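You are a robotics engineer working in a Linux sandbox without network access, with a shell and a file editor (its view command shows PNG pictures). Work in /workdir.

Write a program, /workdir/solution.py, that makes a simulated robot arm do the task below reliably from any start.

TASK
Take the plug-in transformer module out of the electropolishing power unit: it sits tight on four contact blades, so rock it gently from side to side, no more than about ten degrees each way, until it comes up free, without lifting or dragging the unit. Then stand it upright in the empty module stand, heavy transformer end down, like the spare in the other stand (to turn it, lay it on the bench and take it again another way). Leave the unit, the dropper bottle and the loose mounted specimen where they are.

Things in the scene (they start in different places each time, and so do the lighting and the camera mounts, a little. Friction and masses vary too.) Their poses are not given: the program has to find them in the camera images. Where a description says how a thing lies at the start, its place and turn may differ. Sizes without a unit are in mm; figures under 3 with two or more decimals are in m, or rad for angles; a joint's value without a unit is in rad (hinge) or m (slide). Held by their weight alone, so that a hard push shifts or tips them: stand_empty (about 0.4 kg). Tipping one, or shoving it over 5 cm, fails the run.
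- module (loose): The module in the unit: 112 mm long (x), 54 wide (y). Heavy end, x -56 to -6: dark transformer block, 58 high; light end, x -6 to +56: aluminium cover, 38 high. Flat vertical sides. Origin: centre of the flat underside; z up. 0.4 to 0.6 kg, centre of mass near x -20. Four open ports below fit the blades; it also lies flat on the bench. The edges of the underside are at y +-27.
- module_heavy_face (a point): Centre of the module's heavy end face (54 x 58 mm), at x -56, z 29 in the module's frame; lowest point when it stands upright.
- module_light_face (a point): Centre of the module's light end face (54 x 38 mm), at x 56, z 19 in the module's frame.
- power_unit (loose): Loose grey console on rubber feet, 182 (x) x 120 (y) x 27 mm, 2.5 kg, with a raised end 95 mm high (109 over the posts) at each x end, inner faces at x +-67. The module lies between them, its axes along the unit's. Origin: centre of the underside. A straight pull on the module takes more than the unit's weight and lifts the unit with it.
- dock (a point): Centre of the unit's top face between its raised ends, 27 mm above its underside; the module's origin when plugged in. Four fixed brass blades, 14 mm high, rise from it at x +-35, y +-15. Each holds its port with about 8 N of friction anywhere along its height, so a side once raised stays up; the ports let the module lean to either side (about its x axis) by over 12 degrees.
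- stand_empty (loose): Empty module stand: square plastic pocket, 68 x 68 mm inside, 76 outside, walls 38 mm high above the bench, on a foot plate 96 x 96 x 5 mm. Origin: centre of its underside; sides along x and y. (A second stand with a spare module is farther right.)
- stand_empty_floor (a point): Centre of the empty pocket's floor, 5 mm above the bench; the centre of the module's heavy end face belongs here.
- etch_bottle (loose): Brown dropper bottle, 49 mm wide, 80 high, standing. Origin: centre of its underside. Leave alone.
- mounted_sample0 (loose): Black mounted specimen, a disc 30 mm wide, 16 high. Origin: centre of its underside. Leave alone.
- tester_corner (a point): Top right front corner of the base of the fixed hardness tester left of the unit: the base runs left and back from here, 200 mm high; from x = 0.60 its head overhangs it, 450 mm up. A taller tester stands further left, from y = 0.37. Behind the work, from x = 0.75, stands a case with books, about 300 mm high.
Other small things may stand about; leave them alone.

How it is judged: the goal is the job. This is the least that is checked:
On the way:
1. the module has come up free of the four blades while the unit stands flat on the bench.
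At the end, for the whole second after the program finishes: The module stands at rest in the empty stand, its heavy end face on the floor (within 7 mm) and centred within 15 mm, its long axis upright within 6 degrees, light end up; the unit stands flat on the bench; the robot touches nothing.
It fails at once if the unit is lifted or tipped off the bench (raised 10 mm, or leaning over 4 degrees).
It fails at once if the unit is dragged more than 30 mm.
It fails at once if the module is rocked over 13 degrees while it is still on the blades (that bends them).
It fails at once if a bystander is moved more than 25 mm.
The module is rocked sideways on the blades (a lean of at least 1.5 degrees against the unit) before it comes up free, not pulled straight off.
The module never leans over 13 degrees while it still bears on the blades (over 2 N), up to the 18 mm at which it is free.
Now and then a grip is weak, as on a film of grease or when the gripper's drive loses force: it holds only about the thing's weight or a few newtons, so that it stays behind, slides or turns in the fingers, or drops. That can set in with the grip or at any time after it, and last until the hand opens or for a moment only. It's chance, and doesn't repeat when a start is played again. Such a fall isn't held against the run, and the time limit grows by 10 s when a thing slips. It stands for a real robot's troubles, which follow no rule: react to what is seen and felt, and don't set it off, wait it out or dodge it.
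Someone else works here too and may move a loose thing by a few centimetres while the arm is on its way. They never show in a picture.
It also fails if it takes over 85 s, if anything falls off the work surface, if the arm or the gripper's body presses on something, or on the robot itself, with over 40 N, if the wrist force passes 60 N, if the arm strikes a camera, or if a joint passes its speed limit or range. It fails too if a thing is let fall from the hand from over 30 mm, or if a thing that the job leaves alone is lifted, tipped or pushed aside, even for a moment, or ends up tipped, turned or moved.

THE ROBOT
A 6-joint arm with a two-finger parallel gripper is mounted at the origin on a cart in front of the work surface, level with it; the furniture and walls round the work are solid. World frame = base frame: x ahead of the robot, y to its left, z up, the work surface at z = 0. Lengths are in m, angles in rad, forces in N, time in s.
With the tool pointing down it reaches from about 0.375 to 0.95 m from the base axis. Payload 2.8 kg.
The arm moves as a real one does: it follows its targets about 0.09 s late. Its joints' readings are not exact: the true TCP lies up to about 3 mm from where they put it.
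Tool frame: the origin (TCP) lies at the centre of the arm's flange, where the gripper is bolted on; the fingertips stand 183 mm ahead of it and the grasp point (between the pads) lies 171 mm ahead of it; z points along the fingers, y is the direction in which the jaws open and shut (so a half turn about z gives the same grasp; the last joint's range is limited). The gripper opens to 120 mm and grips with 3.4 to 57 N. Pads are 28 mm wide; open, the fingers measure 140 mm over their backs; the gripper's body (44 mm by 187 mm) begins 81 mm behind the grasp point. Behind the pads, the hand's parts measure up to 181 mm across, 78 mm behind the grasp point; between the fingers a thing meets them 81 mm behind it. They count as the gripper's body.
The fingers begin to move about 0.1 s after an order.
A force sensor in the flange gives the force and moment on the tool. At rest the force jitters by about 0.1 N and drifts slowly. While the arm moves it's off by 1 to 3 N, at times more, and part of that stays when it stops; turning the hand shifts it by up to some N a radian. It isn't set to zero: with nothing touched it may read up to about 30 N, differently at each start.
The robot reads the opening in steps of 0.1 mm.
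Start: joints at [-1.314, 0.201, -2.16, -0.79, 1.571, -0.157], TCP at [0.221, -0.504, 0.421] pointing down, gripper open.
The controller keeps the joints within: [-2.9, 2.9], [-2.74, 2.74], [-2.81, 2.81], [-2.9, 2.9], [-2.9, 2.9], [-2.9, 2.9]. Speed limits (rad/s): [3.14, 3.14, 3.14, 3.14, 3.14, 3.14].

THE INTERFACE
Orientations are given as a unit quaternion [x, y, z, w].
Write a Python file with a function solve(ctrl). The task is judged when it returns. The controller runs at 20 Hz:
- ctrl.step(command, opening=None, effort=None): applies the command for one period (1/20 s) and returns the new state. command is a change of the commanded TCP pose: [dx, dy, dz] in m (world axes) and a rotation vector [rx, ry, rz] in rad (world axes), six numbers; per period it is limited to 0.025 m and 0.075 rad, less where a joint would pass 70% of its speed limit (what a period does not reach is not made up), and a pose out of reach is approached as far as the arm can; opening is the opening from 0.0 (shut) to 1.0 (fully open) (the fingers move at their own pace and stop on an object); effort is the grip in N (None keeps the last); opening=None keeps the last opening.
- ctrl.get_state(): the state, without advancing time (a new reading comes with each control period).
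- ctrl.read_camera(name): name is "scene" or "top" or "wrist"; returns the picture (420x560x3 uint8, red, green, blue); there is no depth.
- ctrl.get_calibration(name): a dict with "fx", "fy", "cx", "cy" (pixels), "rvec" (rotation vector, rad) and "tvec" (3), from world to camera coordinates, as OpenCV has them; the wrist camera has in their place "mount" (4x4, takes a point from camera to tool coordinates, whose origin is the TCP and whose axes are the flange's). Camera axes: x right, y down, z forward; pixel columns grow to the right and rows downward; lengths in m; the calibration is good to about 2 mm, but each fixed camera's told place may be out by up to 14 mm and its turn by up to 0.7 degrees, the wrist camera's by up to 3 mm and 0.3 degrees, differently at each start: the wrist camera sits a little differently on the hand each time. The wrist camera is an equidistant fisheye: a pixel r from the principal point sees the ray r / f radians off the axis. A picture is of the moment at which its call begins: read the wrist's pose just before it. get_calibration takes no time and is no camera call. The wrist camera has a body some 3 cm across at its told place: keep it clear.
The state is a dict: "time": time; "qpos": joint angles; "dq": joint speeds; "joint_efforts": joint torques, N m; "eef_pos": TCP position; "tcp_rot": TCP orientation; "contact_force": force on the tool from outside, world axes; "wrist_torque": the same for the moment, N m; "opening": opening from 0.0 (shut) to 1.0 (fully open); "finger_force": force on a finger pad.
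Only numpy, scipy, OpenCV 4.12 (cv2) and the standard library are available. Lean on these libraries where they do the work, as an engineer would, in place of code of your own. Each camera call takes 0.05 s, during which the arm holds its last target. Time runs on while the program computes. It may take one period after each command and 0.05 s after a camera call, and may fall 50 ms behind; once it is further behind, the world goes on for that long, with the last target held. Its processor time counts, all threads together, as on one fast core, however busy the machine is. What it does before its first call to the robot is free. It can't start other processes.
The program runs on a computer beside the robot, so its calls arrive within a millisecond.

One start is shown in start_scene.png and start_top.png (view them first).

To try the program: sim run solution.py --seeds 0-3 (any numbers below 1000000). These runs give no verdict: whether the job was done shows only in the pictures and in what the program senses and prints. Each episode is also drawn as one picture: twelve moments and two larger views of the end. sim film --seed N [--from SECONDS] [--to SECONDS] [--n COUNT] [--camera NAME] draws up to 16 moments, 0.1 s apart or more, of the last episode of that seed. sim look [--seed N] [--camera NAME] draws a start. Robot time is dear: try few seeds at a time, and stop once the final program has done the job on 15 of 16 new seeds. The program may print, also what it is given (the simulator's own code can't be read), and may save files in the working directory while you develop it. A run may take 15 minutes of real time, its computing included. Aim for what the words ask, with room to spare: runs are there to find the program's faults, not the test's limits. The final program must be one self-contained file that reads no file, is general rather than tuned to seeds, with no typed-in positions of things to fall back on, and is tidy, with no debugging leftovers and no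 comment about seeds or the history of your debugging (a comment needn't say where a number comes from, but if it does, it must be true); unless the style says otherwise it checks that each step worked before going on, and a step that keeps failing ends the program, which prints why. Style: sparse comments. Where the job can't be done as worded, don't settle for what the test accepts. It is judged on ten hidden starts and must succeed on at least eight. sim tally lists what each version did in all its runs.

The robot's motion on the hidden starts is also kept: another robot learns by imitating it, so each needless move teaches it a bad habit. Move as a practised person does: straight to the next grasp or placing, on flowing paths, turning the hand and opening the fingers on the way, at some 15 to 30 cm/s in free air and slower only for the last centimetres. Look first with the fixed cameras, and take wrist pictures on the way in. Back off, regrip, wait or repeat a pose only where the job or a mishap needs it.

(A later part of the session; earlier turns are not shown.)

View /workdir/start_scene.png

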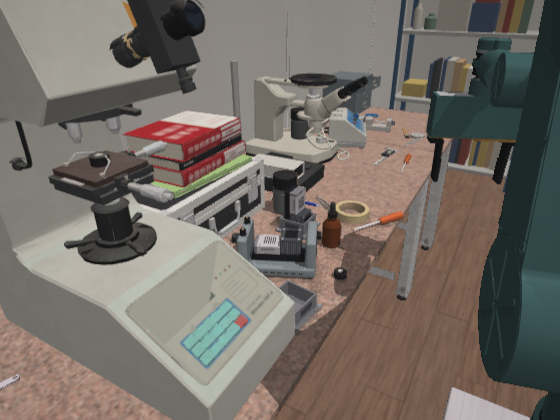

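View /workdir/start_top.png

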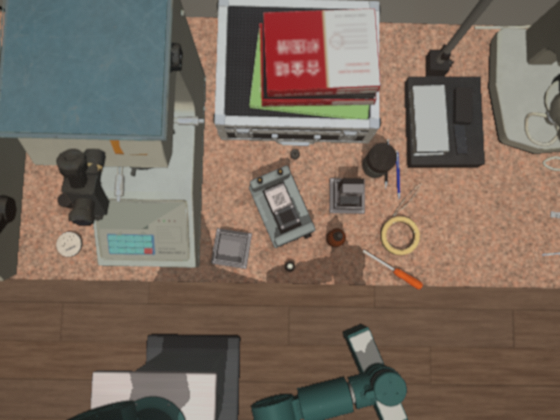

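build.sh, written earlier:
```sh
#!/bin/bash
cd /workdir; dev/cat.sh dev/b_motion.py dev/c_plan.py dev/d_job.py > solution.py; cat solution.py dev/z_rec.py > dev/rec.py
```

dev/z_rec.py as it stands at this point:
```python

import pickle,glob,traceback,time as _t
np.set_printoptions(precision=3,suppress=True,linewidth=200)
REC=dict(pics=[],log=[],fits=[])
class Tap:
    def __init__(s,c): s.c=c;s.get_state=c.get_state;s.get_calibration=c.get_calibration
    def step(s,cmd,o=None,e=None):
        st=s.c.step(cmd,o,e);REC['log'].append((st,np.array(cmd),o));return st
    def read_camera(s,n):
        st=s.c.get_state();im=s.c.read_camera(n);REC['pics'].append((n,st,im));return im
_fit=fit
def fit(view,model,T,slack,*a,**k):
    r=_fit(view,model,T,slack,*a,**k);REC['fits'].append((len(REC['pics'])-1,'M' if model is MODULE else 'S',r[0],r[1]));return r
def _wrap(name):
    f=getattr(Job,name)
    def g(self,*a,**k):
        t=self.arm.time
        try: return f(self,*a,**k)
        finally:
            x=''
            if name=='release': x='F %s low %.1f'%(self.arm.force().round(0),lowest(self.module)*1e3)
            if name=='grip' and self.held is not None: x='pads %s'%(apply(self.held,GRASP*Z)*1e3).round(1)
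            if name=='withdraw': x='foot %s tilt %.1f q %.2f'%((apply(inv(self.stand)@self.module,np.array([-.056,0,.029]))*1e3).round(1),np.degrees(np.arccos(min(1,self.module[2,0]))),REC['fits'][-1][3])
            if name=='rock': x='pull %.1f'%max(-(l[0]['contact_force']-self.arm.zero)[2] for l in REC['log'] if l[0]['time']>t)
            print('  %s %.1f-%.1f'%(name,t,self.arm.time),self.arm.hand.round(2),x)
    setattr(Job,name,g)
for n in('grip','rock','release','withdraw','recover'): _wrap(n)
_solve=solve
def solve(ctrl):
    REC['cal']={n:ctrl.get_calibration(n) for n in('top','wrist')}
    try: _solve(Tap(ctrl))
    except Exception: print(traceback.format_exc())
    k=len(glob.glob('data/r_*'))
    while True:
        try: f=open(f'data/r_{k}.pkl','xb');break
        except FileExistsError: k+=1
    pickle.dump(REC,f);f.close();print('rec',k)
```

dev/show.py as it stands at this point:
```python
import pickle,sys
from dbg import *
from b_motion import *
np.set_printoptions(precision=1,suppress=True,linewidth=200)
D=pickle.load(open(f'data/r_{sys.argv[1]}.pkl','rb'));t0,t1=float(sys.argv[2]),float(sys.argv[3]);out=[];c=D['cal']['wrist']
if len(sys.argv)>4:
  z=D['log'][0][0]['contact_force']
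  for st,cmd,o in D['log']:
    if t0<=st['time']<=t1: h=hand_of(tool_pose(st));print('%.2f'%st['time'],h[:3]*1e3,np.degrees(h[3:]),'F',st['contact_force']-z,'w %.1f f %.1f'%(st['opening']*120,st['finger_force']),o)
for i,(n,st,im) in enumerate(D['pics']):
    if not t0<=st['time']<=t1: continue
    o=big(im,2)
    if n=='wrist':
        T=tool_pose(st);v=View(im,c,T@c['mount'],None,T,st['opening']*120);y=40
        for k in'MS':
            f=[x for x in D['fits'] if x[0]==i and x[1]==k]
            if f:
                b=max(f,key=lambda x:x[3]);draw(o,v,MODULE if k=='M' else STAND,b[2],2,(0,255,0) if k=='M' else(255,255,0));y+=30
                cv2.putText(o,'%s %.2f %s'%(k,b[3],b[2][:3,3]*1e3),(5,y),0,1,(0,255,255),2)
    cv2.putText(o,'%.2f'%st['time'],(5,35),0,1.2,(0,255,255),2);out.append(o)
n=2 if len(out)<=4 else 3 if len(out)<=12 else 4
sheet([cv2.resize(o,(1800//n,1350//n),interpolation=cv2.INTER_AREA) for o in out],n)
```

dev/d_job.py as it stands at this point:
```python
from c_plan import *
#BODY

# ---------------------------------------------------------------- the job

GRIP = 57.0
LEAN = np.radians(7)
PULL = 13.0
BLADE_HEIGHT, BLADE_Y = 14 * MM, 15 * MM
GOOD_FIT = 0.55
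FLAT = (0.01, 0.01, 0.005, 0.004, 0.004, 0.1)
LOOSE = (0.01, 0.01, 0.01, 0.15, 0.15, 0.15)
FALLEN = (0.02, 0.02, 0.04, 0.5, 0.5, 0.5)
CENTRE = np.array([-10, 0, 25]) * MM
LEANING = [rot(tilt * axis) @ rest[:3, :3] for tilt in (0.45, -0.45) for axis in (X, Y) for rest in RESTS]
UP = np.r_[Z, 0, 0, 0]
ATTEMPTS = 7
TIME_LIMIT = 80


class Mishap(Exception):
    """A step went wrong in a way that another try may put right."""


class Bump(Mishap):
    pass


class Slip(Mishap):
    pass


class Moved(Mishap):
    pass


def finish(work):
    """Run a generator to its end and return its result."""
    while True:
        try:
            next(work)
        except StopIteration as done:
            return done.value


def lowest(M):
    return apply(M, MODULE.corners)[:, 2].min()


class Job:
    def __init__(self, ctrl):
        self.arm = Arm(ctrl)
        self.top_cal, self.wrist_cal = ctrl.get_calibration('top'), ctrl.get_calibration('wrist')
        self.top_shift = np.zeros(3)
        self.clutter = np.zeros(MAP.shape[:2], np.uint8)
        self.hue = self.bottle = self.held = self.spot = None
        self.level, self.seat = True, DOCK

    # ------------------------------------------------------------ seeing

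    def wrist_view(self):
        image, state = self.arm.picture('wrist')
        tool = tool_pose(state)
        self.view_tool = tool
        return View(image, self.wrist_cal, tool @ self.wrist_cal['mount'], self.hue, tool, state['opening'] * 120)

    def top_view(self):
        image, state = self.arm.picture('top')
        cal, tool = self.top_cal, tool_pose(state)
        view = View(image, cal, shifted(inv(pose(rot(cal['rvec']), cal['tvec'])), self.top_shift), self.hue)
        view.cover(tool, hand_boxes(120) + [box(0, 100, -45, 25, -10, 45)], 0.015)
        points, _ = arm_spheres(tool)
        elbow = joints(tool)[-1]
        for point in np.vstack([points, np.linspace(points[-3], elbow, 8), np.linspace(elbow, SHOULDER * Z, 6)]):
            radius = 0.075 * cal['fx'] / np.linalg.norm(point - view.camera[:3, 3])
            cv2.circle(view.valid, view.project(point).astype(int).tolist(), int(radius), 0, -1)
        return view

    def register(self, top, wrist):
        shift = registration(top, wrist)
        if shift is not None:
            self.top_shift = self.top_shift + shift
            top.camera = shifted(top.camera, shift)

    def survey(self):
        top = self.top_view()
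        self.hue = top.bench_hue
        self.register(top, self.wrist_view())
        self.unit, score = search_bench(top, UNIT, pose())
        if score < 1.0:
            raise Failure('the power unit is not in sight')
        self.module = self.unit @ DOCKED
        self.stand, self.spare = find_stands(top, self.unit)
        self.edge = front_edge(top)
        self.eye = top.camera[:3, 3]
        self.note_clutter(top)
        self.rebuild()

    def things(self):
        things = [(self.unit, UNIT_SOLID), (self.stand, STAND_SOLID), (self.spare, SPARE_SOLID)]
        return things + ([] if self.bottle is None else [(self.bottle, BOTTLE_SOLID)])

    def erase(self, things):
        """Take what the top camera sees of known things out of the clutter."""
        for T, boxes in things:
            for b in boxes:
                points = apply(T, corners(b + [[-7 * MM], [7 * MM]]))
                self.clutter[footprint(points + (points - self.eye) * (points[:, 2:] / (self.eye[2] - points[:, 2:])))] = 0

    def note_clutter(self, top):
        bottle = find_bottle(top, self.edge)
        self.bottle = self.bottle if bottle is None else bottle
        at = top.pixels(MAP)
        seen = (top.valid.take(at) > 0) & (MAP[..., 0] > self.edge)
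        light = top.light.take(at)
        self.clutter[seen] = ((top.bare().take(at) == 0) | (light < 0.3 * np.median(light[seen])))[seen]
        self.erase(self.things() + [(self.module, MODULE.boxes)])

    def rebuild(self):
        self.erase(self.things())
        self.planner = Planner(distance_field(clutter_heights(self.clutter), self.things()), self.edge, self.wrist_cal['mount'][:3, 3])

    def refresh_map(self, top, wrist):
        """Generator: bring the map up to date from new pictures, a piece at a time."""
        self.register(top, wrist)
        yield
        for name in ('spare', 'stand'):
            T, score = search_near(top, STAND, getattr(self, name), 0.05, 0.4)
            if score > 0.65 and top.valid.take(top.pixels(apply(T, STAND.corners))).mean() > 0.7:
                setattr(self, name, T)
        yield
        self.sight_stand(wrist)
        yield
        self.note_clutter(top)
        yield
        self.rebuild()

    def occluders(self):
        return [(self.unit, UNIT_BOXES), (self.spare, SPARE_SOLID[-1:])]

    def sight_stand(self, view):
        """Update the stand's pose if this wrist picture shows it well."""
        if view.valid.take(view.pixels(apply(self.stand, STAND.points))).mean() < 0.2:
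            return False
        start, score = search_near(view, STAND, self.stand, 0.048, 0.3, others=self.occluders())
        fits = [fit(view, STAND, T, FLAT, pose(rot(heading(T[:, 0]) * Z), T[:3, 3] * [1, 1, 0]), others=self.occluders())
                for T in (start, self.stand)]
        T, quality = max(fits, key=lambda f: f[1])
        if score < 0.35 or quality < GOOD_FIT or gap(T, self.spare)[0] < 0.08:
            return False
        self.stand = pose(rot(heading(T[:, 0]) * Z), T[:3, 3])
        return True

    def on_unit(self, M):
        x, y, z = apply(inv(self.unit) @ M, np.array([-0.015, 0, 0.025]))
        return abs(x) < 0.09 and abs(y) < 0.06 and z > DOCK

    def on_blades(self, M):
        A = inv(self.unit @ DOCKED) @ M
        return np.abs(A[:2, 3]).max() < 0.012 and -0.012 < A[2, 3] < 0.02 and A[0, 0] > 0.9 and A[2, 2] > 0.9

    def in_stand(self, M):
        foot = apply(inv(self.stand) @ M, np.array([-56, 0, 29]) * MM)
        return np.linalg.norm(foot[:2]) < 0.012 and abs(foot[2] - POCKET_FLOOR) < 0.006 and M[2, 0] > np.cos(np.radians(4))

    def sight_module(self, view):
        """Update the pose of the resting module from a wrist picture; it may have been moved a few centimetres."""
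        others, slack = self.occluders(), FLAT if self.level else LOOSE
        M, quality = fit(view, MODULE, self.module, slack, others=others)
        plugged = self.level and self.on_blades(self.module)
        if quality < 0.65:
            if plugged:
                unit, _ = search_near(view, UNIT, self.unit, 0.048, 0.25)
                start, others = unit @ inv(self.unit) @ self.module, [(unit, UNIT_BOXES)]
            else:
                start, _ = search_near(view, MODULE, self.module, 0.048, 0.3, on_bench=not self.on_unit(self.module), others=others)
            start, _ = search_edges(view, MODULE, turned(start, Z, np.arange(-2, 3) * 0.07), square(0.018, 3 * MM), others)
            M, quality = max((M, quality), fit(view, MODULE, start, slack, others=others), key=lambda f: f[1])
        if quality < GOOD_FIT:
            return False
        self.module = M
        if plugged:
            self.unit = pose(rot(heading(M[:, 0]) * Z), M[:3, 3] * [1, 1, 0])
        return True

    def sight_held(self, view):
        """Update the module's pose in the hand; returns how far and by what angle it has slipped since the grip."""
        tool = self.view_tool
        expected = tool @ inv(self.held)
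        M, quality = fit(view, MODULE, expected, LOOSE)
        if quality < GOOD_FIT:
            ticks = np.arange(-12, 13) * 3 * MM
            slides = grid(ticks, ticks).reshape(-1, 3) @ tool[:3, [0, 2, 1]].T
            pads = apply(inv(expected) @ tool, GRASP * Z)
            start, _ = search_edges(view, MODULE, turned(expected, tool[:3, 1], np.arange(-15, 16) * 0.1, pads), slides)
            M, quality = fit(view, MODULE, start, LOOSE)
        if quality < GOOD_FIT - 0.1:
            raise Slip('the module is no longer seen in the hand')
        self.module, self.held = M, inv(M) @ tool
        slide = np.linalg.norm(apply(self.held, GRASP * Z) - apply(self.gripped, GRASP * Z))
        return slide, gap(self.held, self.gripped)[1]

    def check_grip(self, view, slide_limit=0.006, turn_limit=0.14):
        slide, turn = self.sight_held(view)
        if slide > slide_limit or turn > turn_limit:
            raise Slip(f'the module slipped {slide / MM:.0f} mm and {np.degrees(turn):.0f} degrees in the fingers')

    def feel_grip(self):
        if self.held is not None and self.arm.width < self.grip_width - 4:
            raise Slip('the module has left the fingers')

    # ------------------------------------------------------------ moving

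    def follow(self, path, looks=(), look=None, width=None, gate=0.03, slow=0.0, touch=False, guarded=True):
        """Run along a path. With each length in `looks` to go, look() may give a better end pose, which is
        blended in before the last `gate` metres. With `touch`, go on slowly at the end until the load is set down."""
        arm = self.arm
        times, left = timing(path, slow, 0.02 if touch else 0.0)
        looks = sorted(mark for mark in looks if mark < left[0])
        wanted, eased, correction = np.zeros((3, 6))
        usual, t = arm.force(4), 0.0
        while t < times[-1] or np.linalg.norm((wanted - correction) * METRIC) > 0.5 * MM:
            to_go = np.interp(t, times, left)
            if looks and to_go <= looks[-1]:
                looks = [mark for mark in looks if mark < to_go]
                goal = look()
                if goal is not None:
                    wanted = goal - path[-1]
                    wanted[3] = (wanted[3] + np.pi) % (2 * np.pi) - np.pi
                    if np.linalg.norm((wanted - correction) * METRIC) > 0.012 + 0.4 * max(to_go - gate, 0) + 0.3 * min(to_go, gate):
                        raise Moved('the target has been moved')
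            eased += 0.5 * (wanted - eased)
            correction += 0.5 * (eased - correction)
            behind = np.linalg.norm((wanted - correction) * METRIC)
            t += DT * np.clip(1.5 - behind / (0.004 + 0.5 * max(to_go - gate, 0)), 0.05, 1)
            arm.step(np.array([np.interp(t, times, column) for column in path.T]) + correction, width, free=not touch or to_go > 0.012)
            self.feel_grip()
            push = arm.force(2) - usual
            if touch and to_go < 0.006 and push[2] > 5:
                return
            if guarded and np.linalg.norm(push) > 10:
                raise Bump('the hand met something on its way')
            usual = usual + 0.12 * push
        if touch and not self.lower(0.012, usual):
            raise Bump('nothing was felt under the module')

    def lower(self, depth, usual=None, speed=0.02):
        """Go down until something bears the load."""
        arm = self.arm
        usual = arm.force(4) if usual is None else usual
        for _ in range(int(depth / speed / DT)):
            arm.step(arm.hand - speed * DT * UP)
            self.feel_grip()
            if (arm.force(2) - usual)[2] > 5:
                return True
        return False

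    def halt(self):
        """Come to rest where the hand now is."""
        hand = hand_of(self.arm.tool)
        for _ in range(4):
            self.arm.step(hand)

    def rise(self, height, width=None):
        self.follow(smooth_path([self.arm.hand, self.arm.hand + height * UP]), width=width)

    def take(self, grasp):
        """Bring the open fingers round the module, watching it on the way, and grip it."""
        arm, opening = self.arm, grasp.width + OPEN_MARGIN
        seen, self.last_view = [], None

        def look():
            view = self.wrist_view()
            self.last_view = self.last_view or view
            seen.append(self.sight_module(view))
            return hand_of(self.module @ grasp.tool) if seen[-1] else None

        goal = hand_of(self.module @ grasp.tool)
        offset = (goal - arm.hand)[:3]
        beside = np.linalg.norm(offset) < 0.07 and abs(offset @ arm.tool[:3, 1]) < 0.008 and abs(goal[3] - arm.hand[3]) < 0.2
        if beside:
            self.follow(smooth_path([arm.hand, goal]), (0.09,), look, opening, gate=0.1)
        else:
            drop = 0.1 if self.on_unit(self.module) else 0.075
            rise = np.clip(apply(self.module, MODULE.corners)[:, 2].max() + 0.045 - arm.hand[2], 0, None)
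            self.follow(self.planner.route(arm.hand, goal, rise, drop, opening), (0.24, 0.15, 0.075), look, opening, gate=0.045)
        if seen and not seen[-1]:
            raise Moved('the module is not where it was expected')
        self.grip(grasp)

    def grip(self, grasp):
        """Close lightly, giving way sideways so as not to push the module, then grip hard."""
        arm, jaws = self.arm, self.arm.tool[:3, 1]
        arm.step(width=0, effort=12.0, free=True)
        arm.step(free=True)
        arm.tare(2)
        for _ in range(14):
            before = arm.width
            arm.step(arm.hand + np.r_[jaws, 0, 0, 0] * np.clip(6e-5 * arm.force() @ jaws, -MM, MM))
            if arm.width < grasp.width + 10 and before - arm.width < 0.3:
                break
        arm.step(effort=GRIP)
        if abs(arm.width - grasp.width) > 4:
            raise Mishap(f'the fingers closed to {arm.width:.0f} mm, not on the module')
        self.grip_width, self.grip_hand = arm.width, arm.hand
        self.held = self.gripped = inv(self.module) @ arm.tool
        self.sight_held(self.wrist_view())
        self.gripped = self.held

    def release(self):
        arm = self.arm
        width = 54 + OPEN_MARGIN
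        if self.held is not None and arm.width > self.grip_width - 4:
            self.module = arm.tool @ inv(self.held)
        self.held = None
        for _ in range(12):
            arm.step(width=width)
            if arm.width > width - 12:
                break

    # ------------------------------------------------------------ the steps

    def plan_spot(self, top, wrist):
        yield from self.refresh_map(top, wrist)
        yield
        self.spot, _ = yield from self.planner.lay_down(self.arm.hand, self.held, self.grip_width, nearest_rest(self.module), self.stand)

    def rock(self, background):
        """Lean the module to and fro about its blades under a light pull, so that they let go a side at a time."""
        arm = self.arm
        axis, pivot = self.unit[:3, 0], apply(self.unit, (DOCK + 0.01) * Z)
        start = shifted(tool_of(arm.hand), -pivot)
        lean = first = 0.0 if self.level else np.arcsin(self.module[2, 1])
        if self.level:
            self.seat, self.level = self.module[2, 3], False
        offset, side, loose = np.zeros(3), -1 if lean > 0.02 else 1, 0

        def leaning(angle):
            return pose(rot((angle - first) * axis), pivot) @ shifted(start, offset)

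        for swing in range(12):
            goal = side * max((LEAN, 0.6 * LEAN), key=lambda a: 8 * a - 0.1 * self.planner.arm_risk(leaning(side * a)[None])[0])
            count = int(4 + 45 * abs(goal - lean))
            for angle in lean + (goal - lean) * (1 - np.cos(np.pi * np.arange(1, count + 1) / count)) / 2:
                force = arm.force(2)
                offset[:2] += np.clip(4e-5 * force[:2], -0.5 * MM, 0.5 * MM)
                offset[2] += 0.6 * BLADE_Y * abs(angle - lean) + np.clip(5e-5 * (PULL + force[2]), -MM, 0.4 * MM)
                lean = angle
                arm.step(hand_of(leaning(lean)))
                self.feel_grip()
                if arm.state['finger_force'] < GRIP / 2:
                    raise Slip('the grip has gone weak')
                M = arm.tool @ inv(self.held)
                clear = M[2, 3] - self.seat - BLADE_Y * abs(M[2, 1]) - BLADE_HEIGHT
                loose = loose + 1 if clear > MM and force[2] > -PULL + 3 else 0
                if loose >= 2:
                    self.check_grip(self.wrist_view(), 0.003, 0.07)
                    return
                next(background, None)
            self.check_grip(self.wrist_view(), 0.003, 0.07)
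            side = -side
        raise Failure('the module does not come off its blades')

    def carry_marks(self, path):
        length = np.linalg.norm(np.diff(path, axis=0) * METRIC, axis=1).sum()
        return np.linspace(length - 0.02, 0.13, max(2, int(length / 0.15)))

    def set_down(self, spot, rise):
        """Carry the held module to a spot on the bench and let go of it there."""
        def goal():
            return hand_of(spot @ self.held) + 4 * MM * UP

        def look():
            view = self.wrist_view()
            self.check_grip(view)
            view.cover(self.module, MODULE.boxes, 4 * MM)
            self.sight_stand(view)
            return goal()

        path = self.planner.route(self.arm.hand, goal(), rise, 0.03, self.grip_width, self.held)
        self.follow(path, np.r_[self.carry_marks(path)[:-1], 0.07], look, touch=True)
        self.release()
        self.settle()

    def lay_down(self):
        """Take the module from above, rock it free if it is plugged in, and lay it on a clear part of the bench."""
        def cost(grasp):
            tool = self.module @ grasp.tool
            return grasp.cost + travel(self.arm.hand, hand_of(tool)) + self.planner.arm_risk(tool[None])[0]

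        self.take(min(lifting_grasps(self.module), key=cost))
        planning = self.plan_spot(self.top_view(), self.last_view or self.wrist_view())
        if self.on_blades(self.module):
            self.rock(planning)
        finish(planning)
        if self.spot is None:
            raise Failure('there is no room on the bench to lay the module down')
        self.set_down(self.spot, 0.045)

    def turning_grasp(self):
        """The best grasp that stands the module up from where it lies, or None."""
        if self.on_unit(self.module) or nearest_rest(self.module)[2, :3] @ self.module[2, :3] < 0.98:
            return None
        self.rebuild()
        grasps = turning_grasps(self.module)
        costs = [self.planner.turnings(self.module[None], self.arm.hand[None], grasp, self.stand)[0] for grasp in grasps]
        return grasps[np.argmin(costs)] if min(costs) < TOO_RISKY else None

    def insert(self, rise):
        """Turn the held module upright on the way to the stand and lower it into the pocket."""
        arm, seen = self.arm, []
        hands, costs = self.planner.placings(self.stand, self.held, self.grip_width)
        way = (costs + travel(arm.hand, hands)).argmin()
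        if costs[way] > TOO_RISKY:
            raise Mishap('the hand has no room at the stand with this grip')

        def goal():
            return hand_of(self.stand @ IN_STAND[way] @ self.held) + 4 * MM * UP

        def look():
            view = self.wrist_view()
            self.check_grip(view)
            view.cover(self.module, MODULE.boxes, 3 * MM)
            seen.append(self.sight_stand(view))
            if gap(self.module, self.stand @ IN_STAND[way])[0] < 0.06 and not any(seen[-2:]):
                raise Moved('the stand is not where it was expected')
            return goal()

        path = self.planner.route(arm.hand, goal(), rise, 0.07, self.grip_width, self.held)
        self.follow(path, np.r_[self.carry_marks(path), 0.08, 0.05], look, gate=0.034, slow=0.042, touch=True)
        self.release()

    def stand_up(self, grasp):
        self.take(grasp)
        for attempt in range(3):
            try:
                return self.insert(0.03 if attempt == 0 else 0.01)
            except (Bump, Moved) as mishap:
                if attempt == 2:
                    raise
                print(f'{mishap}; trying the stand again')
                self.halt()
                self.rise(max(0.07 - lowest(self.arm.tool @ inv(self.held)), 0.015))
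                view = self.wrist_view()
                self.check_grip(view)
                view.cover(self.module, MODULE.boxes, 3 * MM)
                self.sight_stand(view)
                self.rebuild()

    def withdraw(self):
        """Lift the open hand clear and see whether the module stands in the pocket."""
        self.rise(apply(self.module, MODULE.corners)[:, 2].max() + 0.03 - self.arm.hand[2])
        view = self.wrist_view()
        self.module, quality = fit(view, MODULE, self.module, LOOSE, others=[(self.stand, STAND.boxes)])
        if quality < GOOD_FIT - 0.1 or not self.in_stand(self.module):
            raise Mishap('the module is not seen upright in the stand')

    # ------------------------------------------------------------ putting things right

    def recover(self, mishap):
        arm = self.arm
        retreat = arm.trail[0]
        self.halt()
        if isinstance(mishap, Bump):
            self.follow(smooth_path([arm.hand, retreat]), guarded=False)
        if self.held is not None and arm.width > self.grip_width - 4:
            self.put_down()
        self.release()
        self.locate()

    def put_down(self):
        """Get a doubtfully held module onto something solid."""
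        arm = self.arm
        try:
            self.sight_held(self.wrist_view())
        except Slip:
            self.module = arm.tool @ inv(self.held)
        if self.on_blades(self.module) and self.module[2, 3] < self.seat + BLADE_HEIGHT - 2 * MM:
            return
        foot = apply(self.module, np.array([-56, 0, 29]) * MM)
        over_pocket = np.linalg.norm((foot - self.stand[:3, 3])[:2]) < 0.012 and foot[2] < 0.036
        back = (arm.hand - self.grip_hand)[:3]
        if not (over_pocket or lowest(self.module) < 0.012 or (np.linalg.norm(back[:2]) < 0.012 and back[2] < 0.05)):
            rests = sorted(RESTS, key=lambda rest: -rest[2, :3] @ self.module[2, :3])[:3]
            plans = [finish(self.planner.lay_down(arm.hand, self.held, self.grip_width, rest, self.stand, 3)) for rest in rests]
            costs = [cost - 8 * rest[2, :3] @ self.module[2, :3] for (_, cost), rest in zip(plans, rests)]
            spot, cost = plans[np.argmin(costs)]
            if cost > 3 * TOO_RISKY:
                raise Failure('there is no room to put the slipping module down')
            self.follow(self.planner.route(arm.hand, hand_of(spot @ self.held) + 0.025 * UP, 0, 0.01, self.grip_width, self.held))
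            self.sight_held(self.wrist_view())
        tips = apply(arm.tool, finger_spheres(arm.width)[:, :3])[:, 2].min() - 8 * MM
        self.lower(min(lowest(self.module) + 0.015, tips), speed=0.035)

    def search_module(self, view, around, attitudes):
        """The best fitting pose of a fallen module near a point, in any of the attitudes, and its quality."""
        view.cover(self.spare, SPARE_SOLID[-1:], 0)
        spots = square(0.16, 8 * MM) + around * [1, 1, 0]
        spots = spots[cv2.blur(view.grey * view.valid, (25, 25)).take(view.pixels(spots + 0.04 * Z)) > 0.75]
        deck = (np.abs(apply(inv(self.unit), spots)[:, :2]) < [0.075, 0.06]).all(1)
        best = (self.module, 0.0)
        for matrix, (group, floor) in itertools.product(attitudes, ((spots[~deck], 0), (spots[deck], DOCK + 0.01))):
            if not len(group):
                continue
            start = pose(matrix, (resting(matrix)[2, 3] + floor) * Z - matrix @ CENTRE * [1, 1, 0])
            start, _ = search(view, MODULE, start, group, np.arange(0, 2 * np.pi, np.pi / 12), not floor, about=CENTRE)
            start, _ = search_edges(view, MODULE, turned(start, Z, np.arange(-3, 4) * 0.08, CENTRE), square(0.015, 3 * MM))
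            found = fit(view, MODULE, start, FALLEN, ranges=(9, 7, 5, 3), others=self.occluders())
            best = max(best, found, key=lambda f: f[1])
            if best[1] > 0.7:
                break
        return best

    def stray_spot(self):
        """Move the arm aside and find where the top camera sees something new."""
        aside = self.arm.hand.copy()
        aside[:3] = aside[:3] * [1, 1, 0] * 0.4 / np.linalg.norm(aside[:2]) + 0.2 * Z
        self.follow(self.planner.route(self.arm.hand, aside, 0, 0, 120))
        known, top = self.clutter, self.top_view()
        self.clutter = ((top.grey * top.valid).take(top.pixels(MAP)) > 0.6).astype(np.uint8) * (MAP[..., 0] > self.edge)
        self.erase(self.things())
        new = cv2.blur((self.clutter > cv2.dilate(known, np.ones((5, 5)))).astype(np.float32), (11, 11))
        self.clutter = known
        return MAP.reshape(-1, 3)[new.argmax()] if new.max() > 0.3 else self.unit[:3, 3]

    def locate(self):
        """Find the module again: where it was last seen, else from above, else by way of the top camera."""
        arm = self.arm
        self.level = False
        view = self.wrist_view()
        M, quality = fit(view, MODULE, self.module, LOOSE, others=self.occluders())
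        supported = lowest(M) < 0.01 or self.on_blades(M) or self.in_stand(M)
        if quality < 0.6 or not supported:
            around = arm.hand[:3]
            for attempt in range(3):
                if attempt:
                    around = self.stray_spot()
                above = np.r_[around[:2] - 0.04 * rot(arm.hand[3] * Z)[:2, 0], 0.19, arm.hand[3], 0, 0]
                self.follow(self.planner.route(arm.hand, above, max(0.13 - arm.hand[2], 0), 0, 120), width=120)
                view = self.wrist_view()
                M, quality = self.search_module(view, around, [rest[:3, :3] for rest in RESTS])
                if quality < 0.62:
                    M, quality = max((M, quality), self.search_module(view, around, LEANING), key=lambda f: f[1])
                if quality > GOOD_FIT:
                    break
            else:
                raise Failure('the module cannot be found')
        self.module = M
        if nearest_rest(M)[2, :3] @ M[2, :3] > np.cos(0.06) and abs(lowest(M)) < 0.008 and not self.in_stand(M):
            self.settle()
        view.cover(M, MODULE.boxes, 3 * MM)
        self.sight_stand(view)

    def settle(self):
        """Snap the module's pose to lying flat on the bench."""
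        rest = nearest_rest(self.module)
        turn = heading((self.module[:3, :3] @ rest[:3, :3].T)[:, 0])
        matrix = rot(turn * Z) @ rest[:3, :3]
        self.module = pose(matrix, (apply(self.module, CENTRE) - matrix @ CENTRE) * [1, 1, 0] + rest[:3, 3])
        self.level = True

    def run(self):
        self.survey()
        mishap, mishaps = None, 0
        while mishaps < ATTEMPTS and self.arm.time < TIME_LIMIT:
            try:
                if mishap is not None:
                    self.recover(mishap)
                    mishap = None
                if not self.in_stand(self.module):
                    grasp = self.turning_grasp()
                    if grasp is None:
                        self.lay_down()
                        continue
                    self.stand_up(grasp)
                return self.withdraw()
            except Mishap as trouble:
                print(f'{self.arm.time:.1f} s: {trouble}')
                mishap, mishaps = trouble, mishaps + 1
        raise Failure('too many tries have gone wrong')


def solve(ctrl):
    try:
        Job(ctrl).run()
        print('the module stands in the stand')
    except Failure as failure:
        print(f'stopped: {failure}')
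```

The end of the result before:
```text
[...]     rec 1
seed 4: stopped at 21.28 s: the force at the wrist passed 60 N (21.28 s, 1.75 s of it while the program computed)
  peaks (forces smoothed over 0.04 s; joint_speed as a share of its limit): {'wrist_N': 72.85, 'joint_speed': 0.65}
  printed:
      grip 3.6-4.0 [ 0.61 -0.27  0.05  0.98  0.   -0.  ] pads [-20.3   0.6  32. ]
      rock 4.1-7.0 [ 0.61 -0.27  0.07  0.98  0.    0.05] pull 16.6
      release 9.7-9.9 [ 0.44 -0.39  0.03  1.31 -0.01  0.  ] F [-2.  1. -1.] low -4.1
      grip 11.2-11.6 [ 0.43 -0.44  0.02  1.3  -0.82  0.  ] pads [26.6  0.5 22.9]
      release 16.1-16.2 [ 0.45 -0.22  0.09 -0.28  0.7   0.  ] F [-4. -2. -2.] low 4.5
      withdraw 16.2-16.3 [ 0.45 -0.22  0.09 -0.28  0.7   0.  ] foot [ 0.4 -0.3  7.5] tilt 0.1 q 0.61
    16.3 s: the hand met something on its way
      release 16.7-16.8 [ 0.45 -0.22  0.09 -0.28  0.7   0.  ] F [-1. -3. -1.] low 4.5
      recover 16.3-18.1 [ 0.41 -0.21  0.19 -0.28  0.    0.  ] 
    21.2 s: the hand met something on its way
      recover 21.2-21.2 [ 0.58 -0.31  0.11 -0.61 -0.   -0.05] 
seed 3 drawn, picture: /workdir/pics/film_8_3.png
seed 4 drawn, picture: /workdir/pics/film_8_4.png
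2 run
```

```bash
cd /workdir; python3 dev/show.py 1 2 17.5; cp m.png m2.png; python3 dev/show.py 2 6 22; python3 dev/show.py 2 9.2 10.1 log | head -40;  python3 dev/show.py 2 15.3 16.9 log; python3 dev/show.py 2 6 22
```

View /workdir/m2.png

View /workdir/m.png

```text
Traceback (most recent call last):
  File "/workdir/dev/show.py", line 5, in <module>
    D=pickle.load(open(f'data/r_{sys.argv[1]}.pkl','rb'));t0,t1=float(sys.argv[2]),float(sys.argv[3]);out=[];c=D['cal']['wrist']
                  ~~~~^^^^^^^^^^^^^^^^^^^^^^^^^^^^^^^^^^
FileNotFoundError: [Errno 2] No such file or directory: 'data/r_2.pkl'
Traceback (most recent call last):
  File "/workdir/dev/show.py", line 5, in <module>
    D=pickle.load(open(f'data/r_{sys.argv[1]}.pkl','rb'));t0,t1=float(sys.argv[2]),float(sys.argv[3]);out=[];c=D['cal']['wrist']
                  ~~~~^^^^^^^^^^^^^^^^^^^^^^^^^^^^^^^^^^
FileNotFoundError: [Errno 2] No such file or directory: 'data/r_2.pkl'
Traceback (most recent call last):
  File "/workdir/dev/show.py", line 5, in <module>
    D=pickle.load(open(f'data/r_{sys.argv[1]}.pkl','rb'));t0,t1=float(sys.argv[2]),float(sys.argv[3]);out=[];c=D['cal']['wrist']
                  ~~~~^^^^^^^^^^^^^^^^^^^^^^^^^^^^^^^^^^
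FileNotFoundError: [Errno 2] No such file or directory: 'data/r_2.pkl'
Traceback (most recent call last):
  File "/workdir/dev/show.py", line 5, in <module>
    D=pickle.load(open(f'data/r_{sys.argv[1]}.pkl','rb'));t0,t1=float(sys.argv[2]),float(sys.argv[3]);out=[];c=D['cal']['wrist']
                  ~~~~^^^^^^^^^^^^^^^^^^^^^^^^^^^^^^^^^^
FileNotFoundError: [Errno 2] No such file or directory: 'data/r_2.pkl'
```

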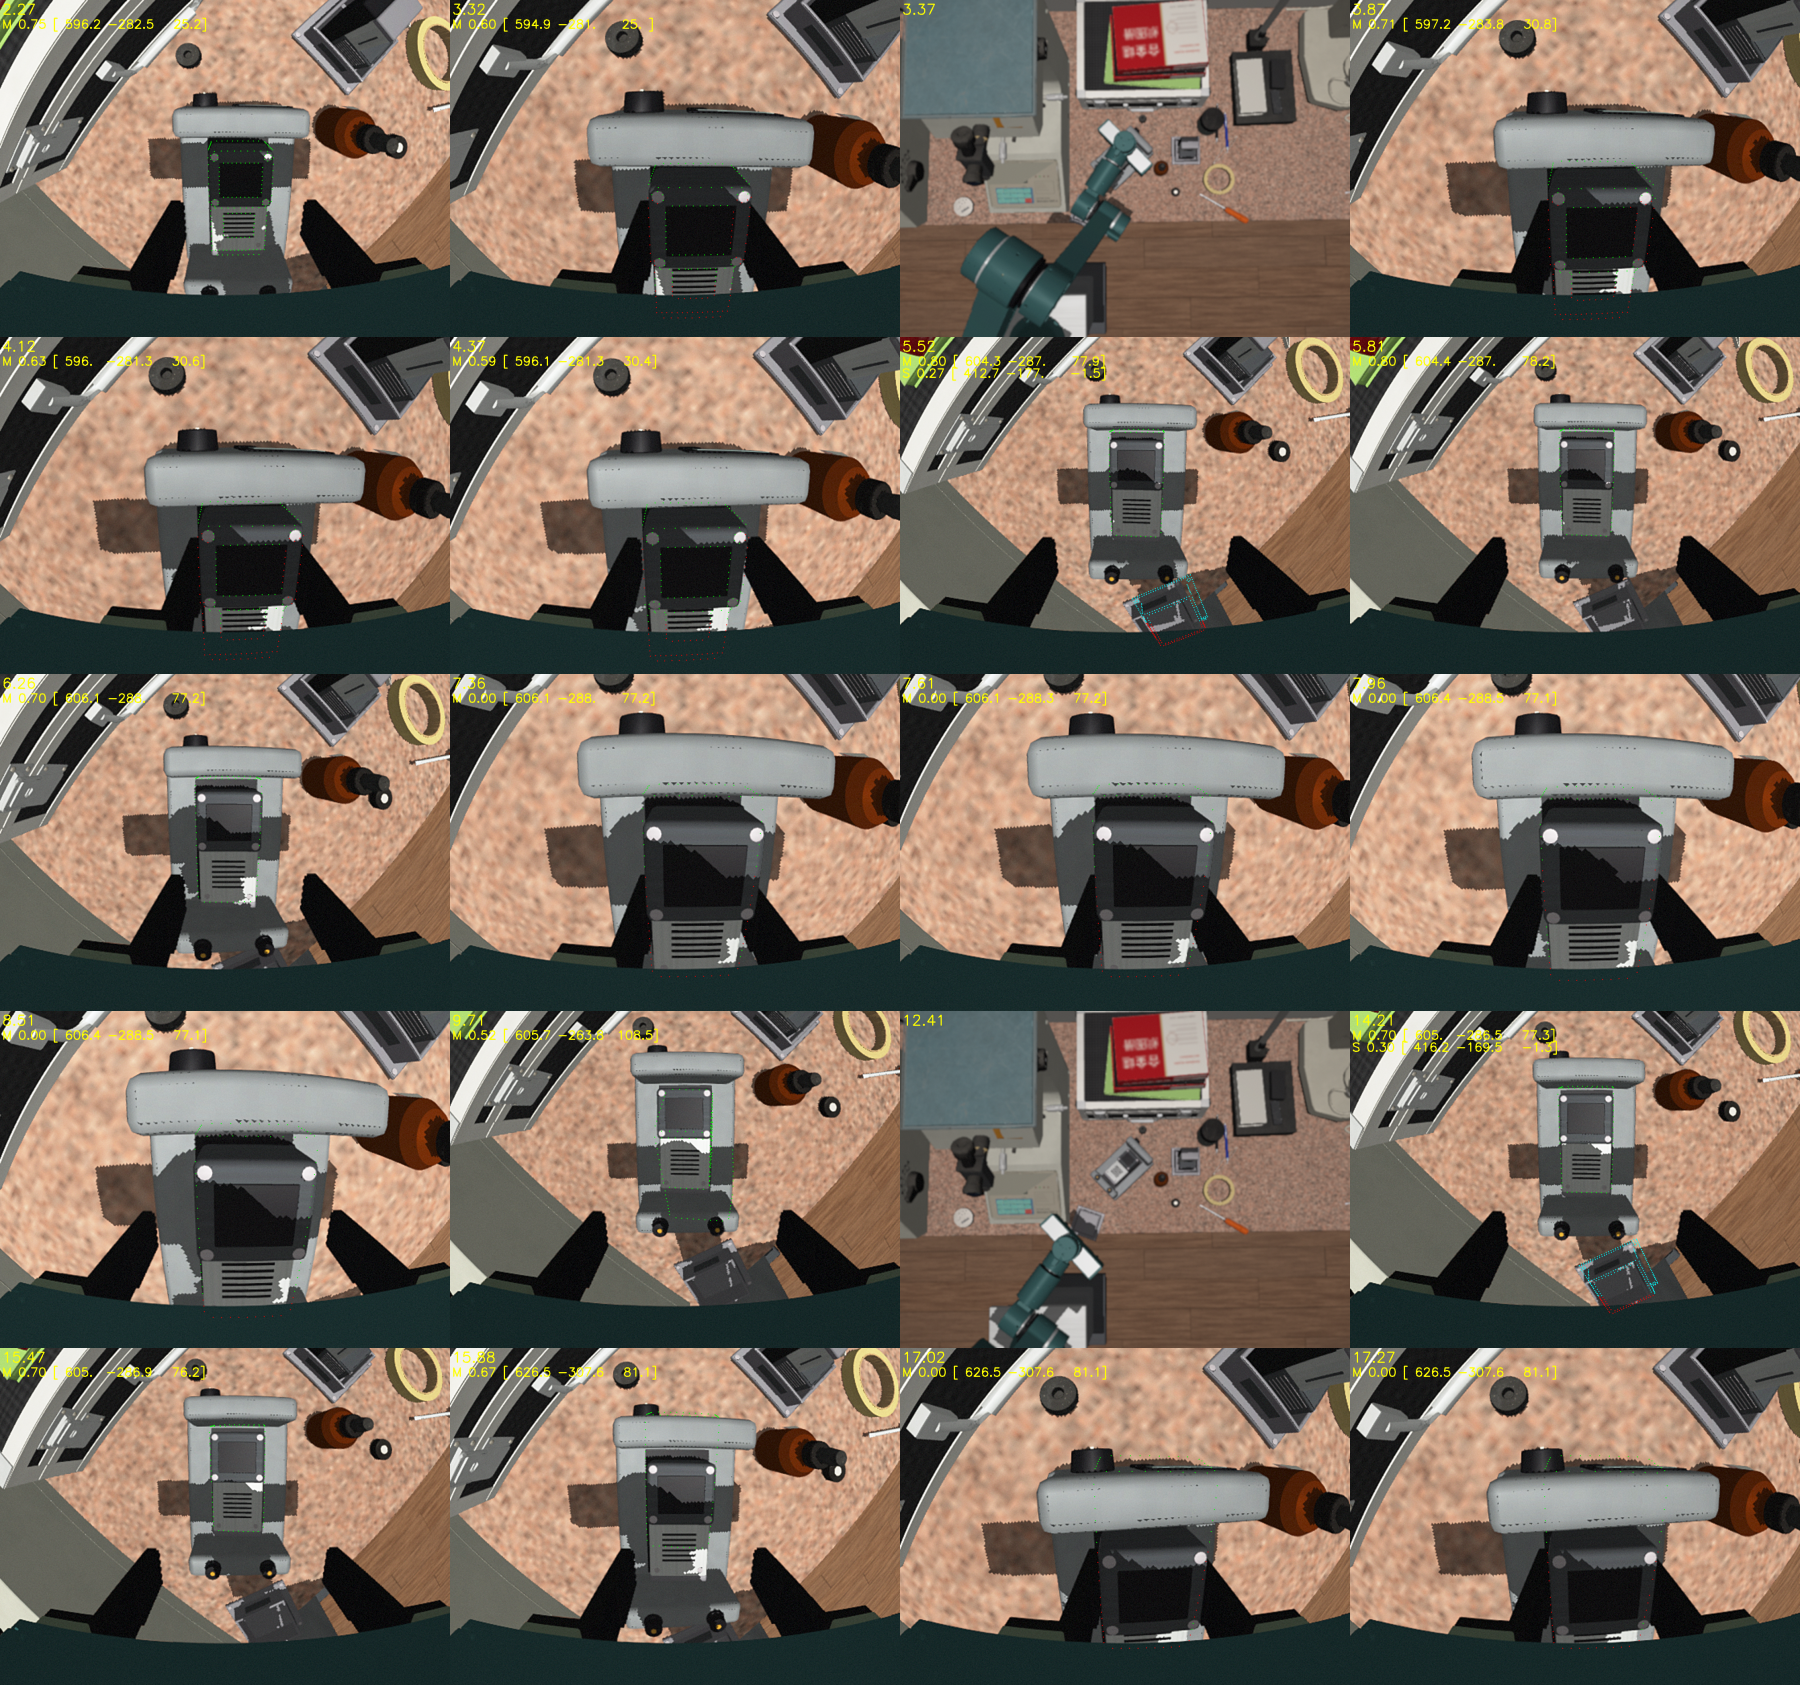

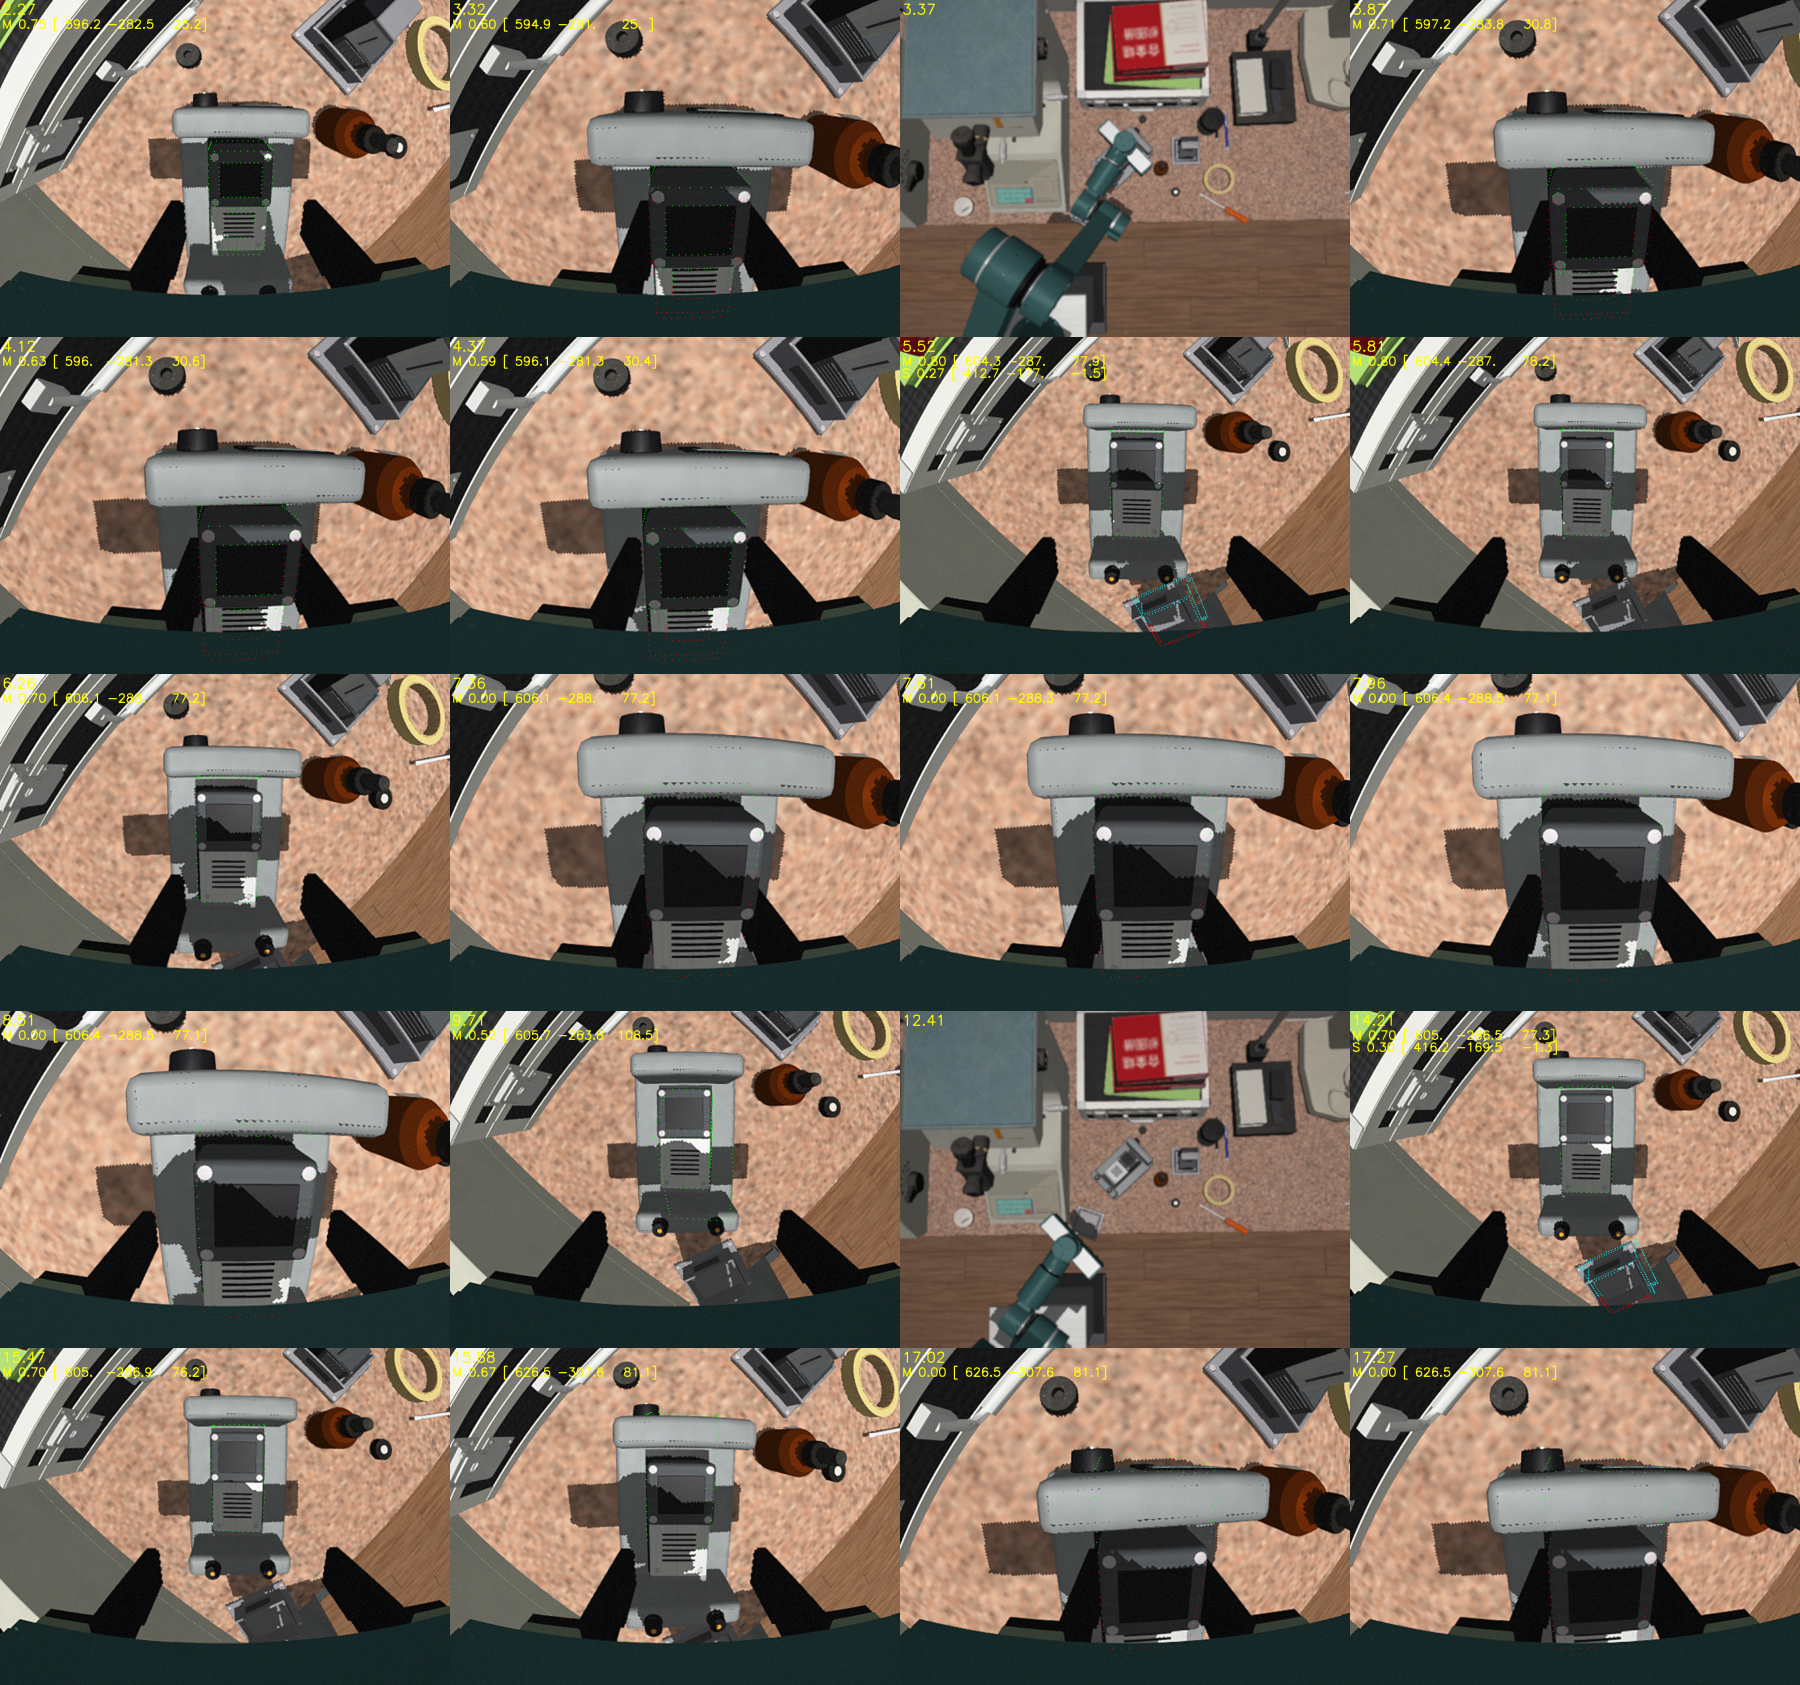

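```bash
cd /workdir; python3 - <<'E'
s=open('dev/z_rec.py').read()
s=s.replace("REC=dict(pics=[],log=[],fits=[])","""class Stream(list):
    def __init__(s,k): s.k=k
    def append(s,x):
        pickle.dump((s.k,x),OUT);OUT.flush();list.append(s,x if s.k!='pics' else None)
_k=len(glob.glob('data/r_*'))
while True:
    try: OUT=open(f'data/r_{_k}.pkl','xb');break
    except FileExistsError: _k+=1
REC={k:Stream(k) for k in('pics','log','fits','cal','note')}""")
a=s.index("    REC['cal']=")
s=s[:a]+"""    print('rec',_k);REC['cal'].append({n:ctrl.get_calibration(n) for n in('top','wrist')})
    try: _solve(Tap(ctrl))
    except Exception: print(traceback.format_exc())
"""
open('dev/z_rec.py','w').write(s)
s=open('dev/dbg.py').read()
s+='''
import pickle
def load(k):
    f=open(f'/workdir/data/r_{k}.pkl','rb');D={k:[] for k in('pics','log','fits','cal','note')}
    while True:
        try: x=pickle.load(f)
        except Exception: break
        if isinstance(x,dict): return x
        D[x[0]].append(x[1])
    D['cal']=D['cal'][0];return D
'''
open('dev/dbg.py','w').write(s)
s=open('dev/show.py').read().replace("pickle.load(open(f'data/r_{sys.argv[1]}.pkl','rb'))","load(sys.argv[1])");open('dev/show.py','w').write(s)
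s=open('dev/d_job.py').read()
s=s.replace("usual, t = arm.force(4), 0.0","usual, t = arm.force(), 0.0").replace("""            if guarded and np.linalg.norm(push) > 10:
                raise Bump('the hand met something on its way')
            usual = usual + 0.12 * push""","""            if t < 0.25:
                usual = arm.force(2)
            elif guarded and np.linalg.norm(push) > 10:
                raise Bump('the hand met something on its way')
            else:
                usual = usual + 0.12 * push""")
open('dev/d_job.py','w').write(s)
E
dev/build.sh; cat dev/rec.py - > dev/x1.py <<'E'
_st=Job.stand_up
def stand_up(self,grasp):
    M=self.module;h0=self.arm.hand.copy();self.rise(.1)
    for dy,p,r,d in((0,0,0,.09),(0,-.5,.0,.08),(0,-.3,.6,.09),(0,-.3,-.6,.09),(.9,-.7,0,.07),(-.9,-.7,0,.07),(0,.5,0,.09)):
        h=np.r_[M[:2,3],.03+d,h0[3]+dy,p,r]
        if self.planner.arm_risk(tool_of(h)[None])[0]>6: print('skip');continue
        self.follow(smooth_path([self.arm.hand,h]),width=120);self.halt();self.sight_module(self.wrist_view())
    self.follow(smooth_path([self.arm.hand,h0+.1*UP]))
    _st(self,grasp)
Job.stand_up=stand_up
E
sim run dev/x1.py --seeds 8; sim run dev/rec.py --seeds 11
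```

```text
seed 8: ran (52.18 s, 5.23 s of it while the program computed)
  peaks (forces smoothed over 0.04 s; joint_speed as a share of its limit): {'wrist_N': 36.19, 'joint_speed': 0.59}; upsets: ['stand_empty was moved 16 mm at 7.1 s']
  printed:
    rec 2
      grip 3.1-3.5 [ 0.56 -0.32  0.06 -2.38  0.    0.  ] pads [-21.    1.7  32.5]
      rock 3.6-5.9 [ 0.57 -0.32  0.07 -2.38  0.   -0.03] pull 14.2
      release 9.7-9.9 [ 0.47 -0.75  0.03 -1.58 -0.01  0.01] F [ 0. -4. -1.] low -2.0
    skip
      grip 22.4-22.8 [ 0.47 -0.73  0.02 -1.58 -0.61  0.  ] pads [12.   1.7 24.2]
    24.8 s: the module slipped 2 mm and 8 degrees in the fingers
      release 27.1-27.3 [ 0.44 -0.41  0.07 -1.58  0.79  0.01] F [-1. -1. -4.] low 4.6
      recover 24.8-29.1 [ 0.44 -0.37  0.19 -1.58  0.    0.  ] 
    31.8 s: the module is not where it was expected
      release 32.0-32.0 [ 0.54 -0.35  0.1  -0.81  0.02 -0.12] F [ 3. -4. -1.] low 11.0
      recover 31.8-33.1 [ 0.52 -0.33  0.19 -0.81  0.    0.  ] 
    35.6 s: the module is not where it was expected
      release 35.8-35.9 [ 0.61 -0.3   0.06  0.76 -0.   -0.3 ] F [7. 0. 0.] low 23.8
      recover 35.6-37.1 [ 0.58 -0.32  0.19  0.76  0.    0.  ] 
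      grip 39.9-40.5 [ 0.61 -0.27  0.06  0.73  0.    0.07] 
    40.5 s: the fingers closed to 0 mm, not on the module
      release 40.7-41.1 [ 0.61 -0.27  0.06  0.74  0.    0.07] F [-0.  0.  0.] low 16.9
      recover 40.5-42.3 [ 0.58 -0.3   0.19  0.74  0.    0.  ] 
      grip 44.8-45.2 [ 0.6  -0.28  0.04  0.74 -0.01  0.04] 
    45.2 s: the fingers closed to 37 mm, not on the module
      release 45.4-45.7 [ 0.61 -0.28  0.04  0.74 -0.01  0.03] F [-0. -0. -0.] low 6.1
      recover 45.2-46.9 [ 0.58 -0.31  0.19  0.74  0.    0.  ] 
      grip 49.5-50.0 [ 0.61 -0.27  0.05  0.74 -0.03  0.05] 
    50.0 s: the fingers closed to 13 mm, not on the module
      release 50.2-50.6 [ 0.61 -0.28  0.05  0.73 -0.03  0.04] F [-7.  9. 22.] low 10.7
      recover 50.0-50.9 [ 0.61 -0.28  0.08  0.73 -0.03  0.04] 
    50.9 s: the hand met something on its way
    stopped: too many tries have gone wrong
seed 8 drawn, picture: /workdir/pics/film_9_8.png
1 run
seed 11: ran (25.58 s, 0.28 s of it while the program computed)
  peaks (forces smoothed over 0.04 s; joint_speed as a share of its limit): {'wrist_N': 28.28, 'joint_speed': 0.57}
  printed:
    rec 3
      grip 3.5-3.9 [ 0.52 -0.34  0.05  1.1   0.    0.  ] pads [-20.5  -0.3  29.4]
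      rock 4.0-5.2 [ 0.52 -0.34  0.06  1.1   0.    0.12] pull 9.6
    5.2 s: the module slipped 6 mm and 5 degrees in the fingers
      release 5.5-5.7 [ 0.52 -0.34  0.06  1.09 -0.01  0.12] F [ 2. -0.  2.] low 20.0
      recover 5.2-5.7 [ 0.52 -0.34  0.06  1.09 -0.01  0.12] 
      grip 5.9-6.3 [ 0.52 -0.34  0.06  1.09  0.    0.12] pads [-19.5  -0.3  31.5]
      rock 6.4-8.3 [ 0.52 -0.34  0.08  1.09 -0.    0.02] pull 13.7
      release 11.7-11.8 [ 0.58 -0.69  0.03  0.52 -0.12 -0.  ] F [-2. -1. -1.] low 3.5
    13.2 s: the module is not where it was expected
      release 13.3-13.4 [ 0.55 -0.71  0.03  0.52 -1.01  0.01] F [-4. -2. -1.] low 0.0
      recover 13.2-15.3 [ 0.52 -0.73  0.19  0.52  0.    0.  ] 
      grip 17.2-17.6 [ 0.56 -0.71  0.02  0.33 -0.99  0.2 ] pads [12.6 -0.3 21.3]
      release 23.2-23.4 [ 0.44 -0.16  0.07 -1.95  0.55 -0.01] F [ 5. -5. -8.] low 7.0
      withdraw 23.4-24.3 [ 0.44 -0.16  0.15 -1.95  0.55 -0.01] foot [ 1.5 -0.   6. ] tilt 1.0 q 0.75
    the module stands in the stand
seed 11 drawn, picture: /workdir/pics/film_10_11.png
1 run
```

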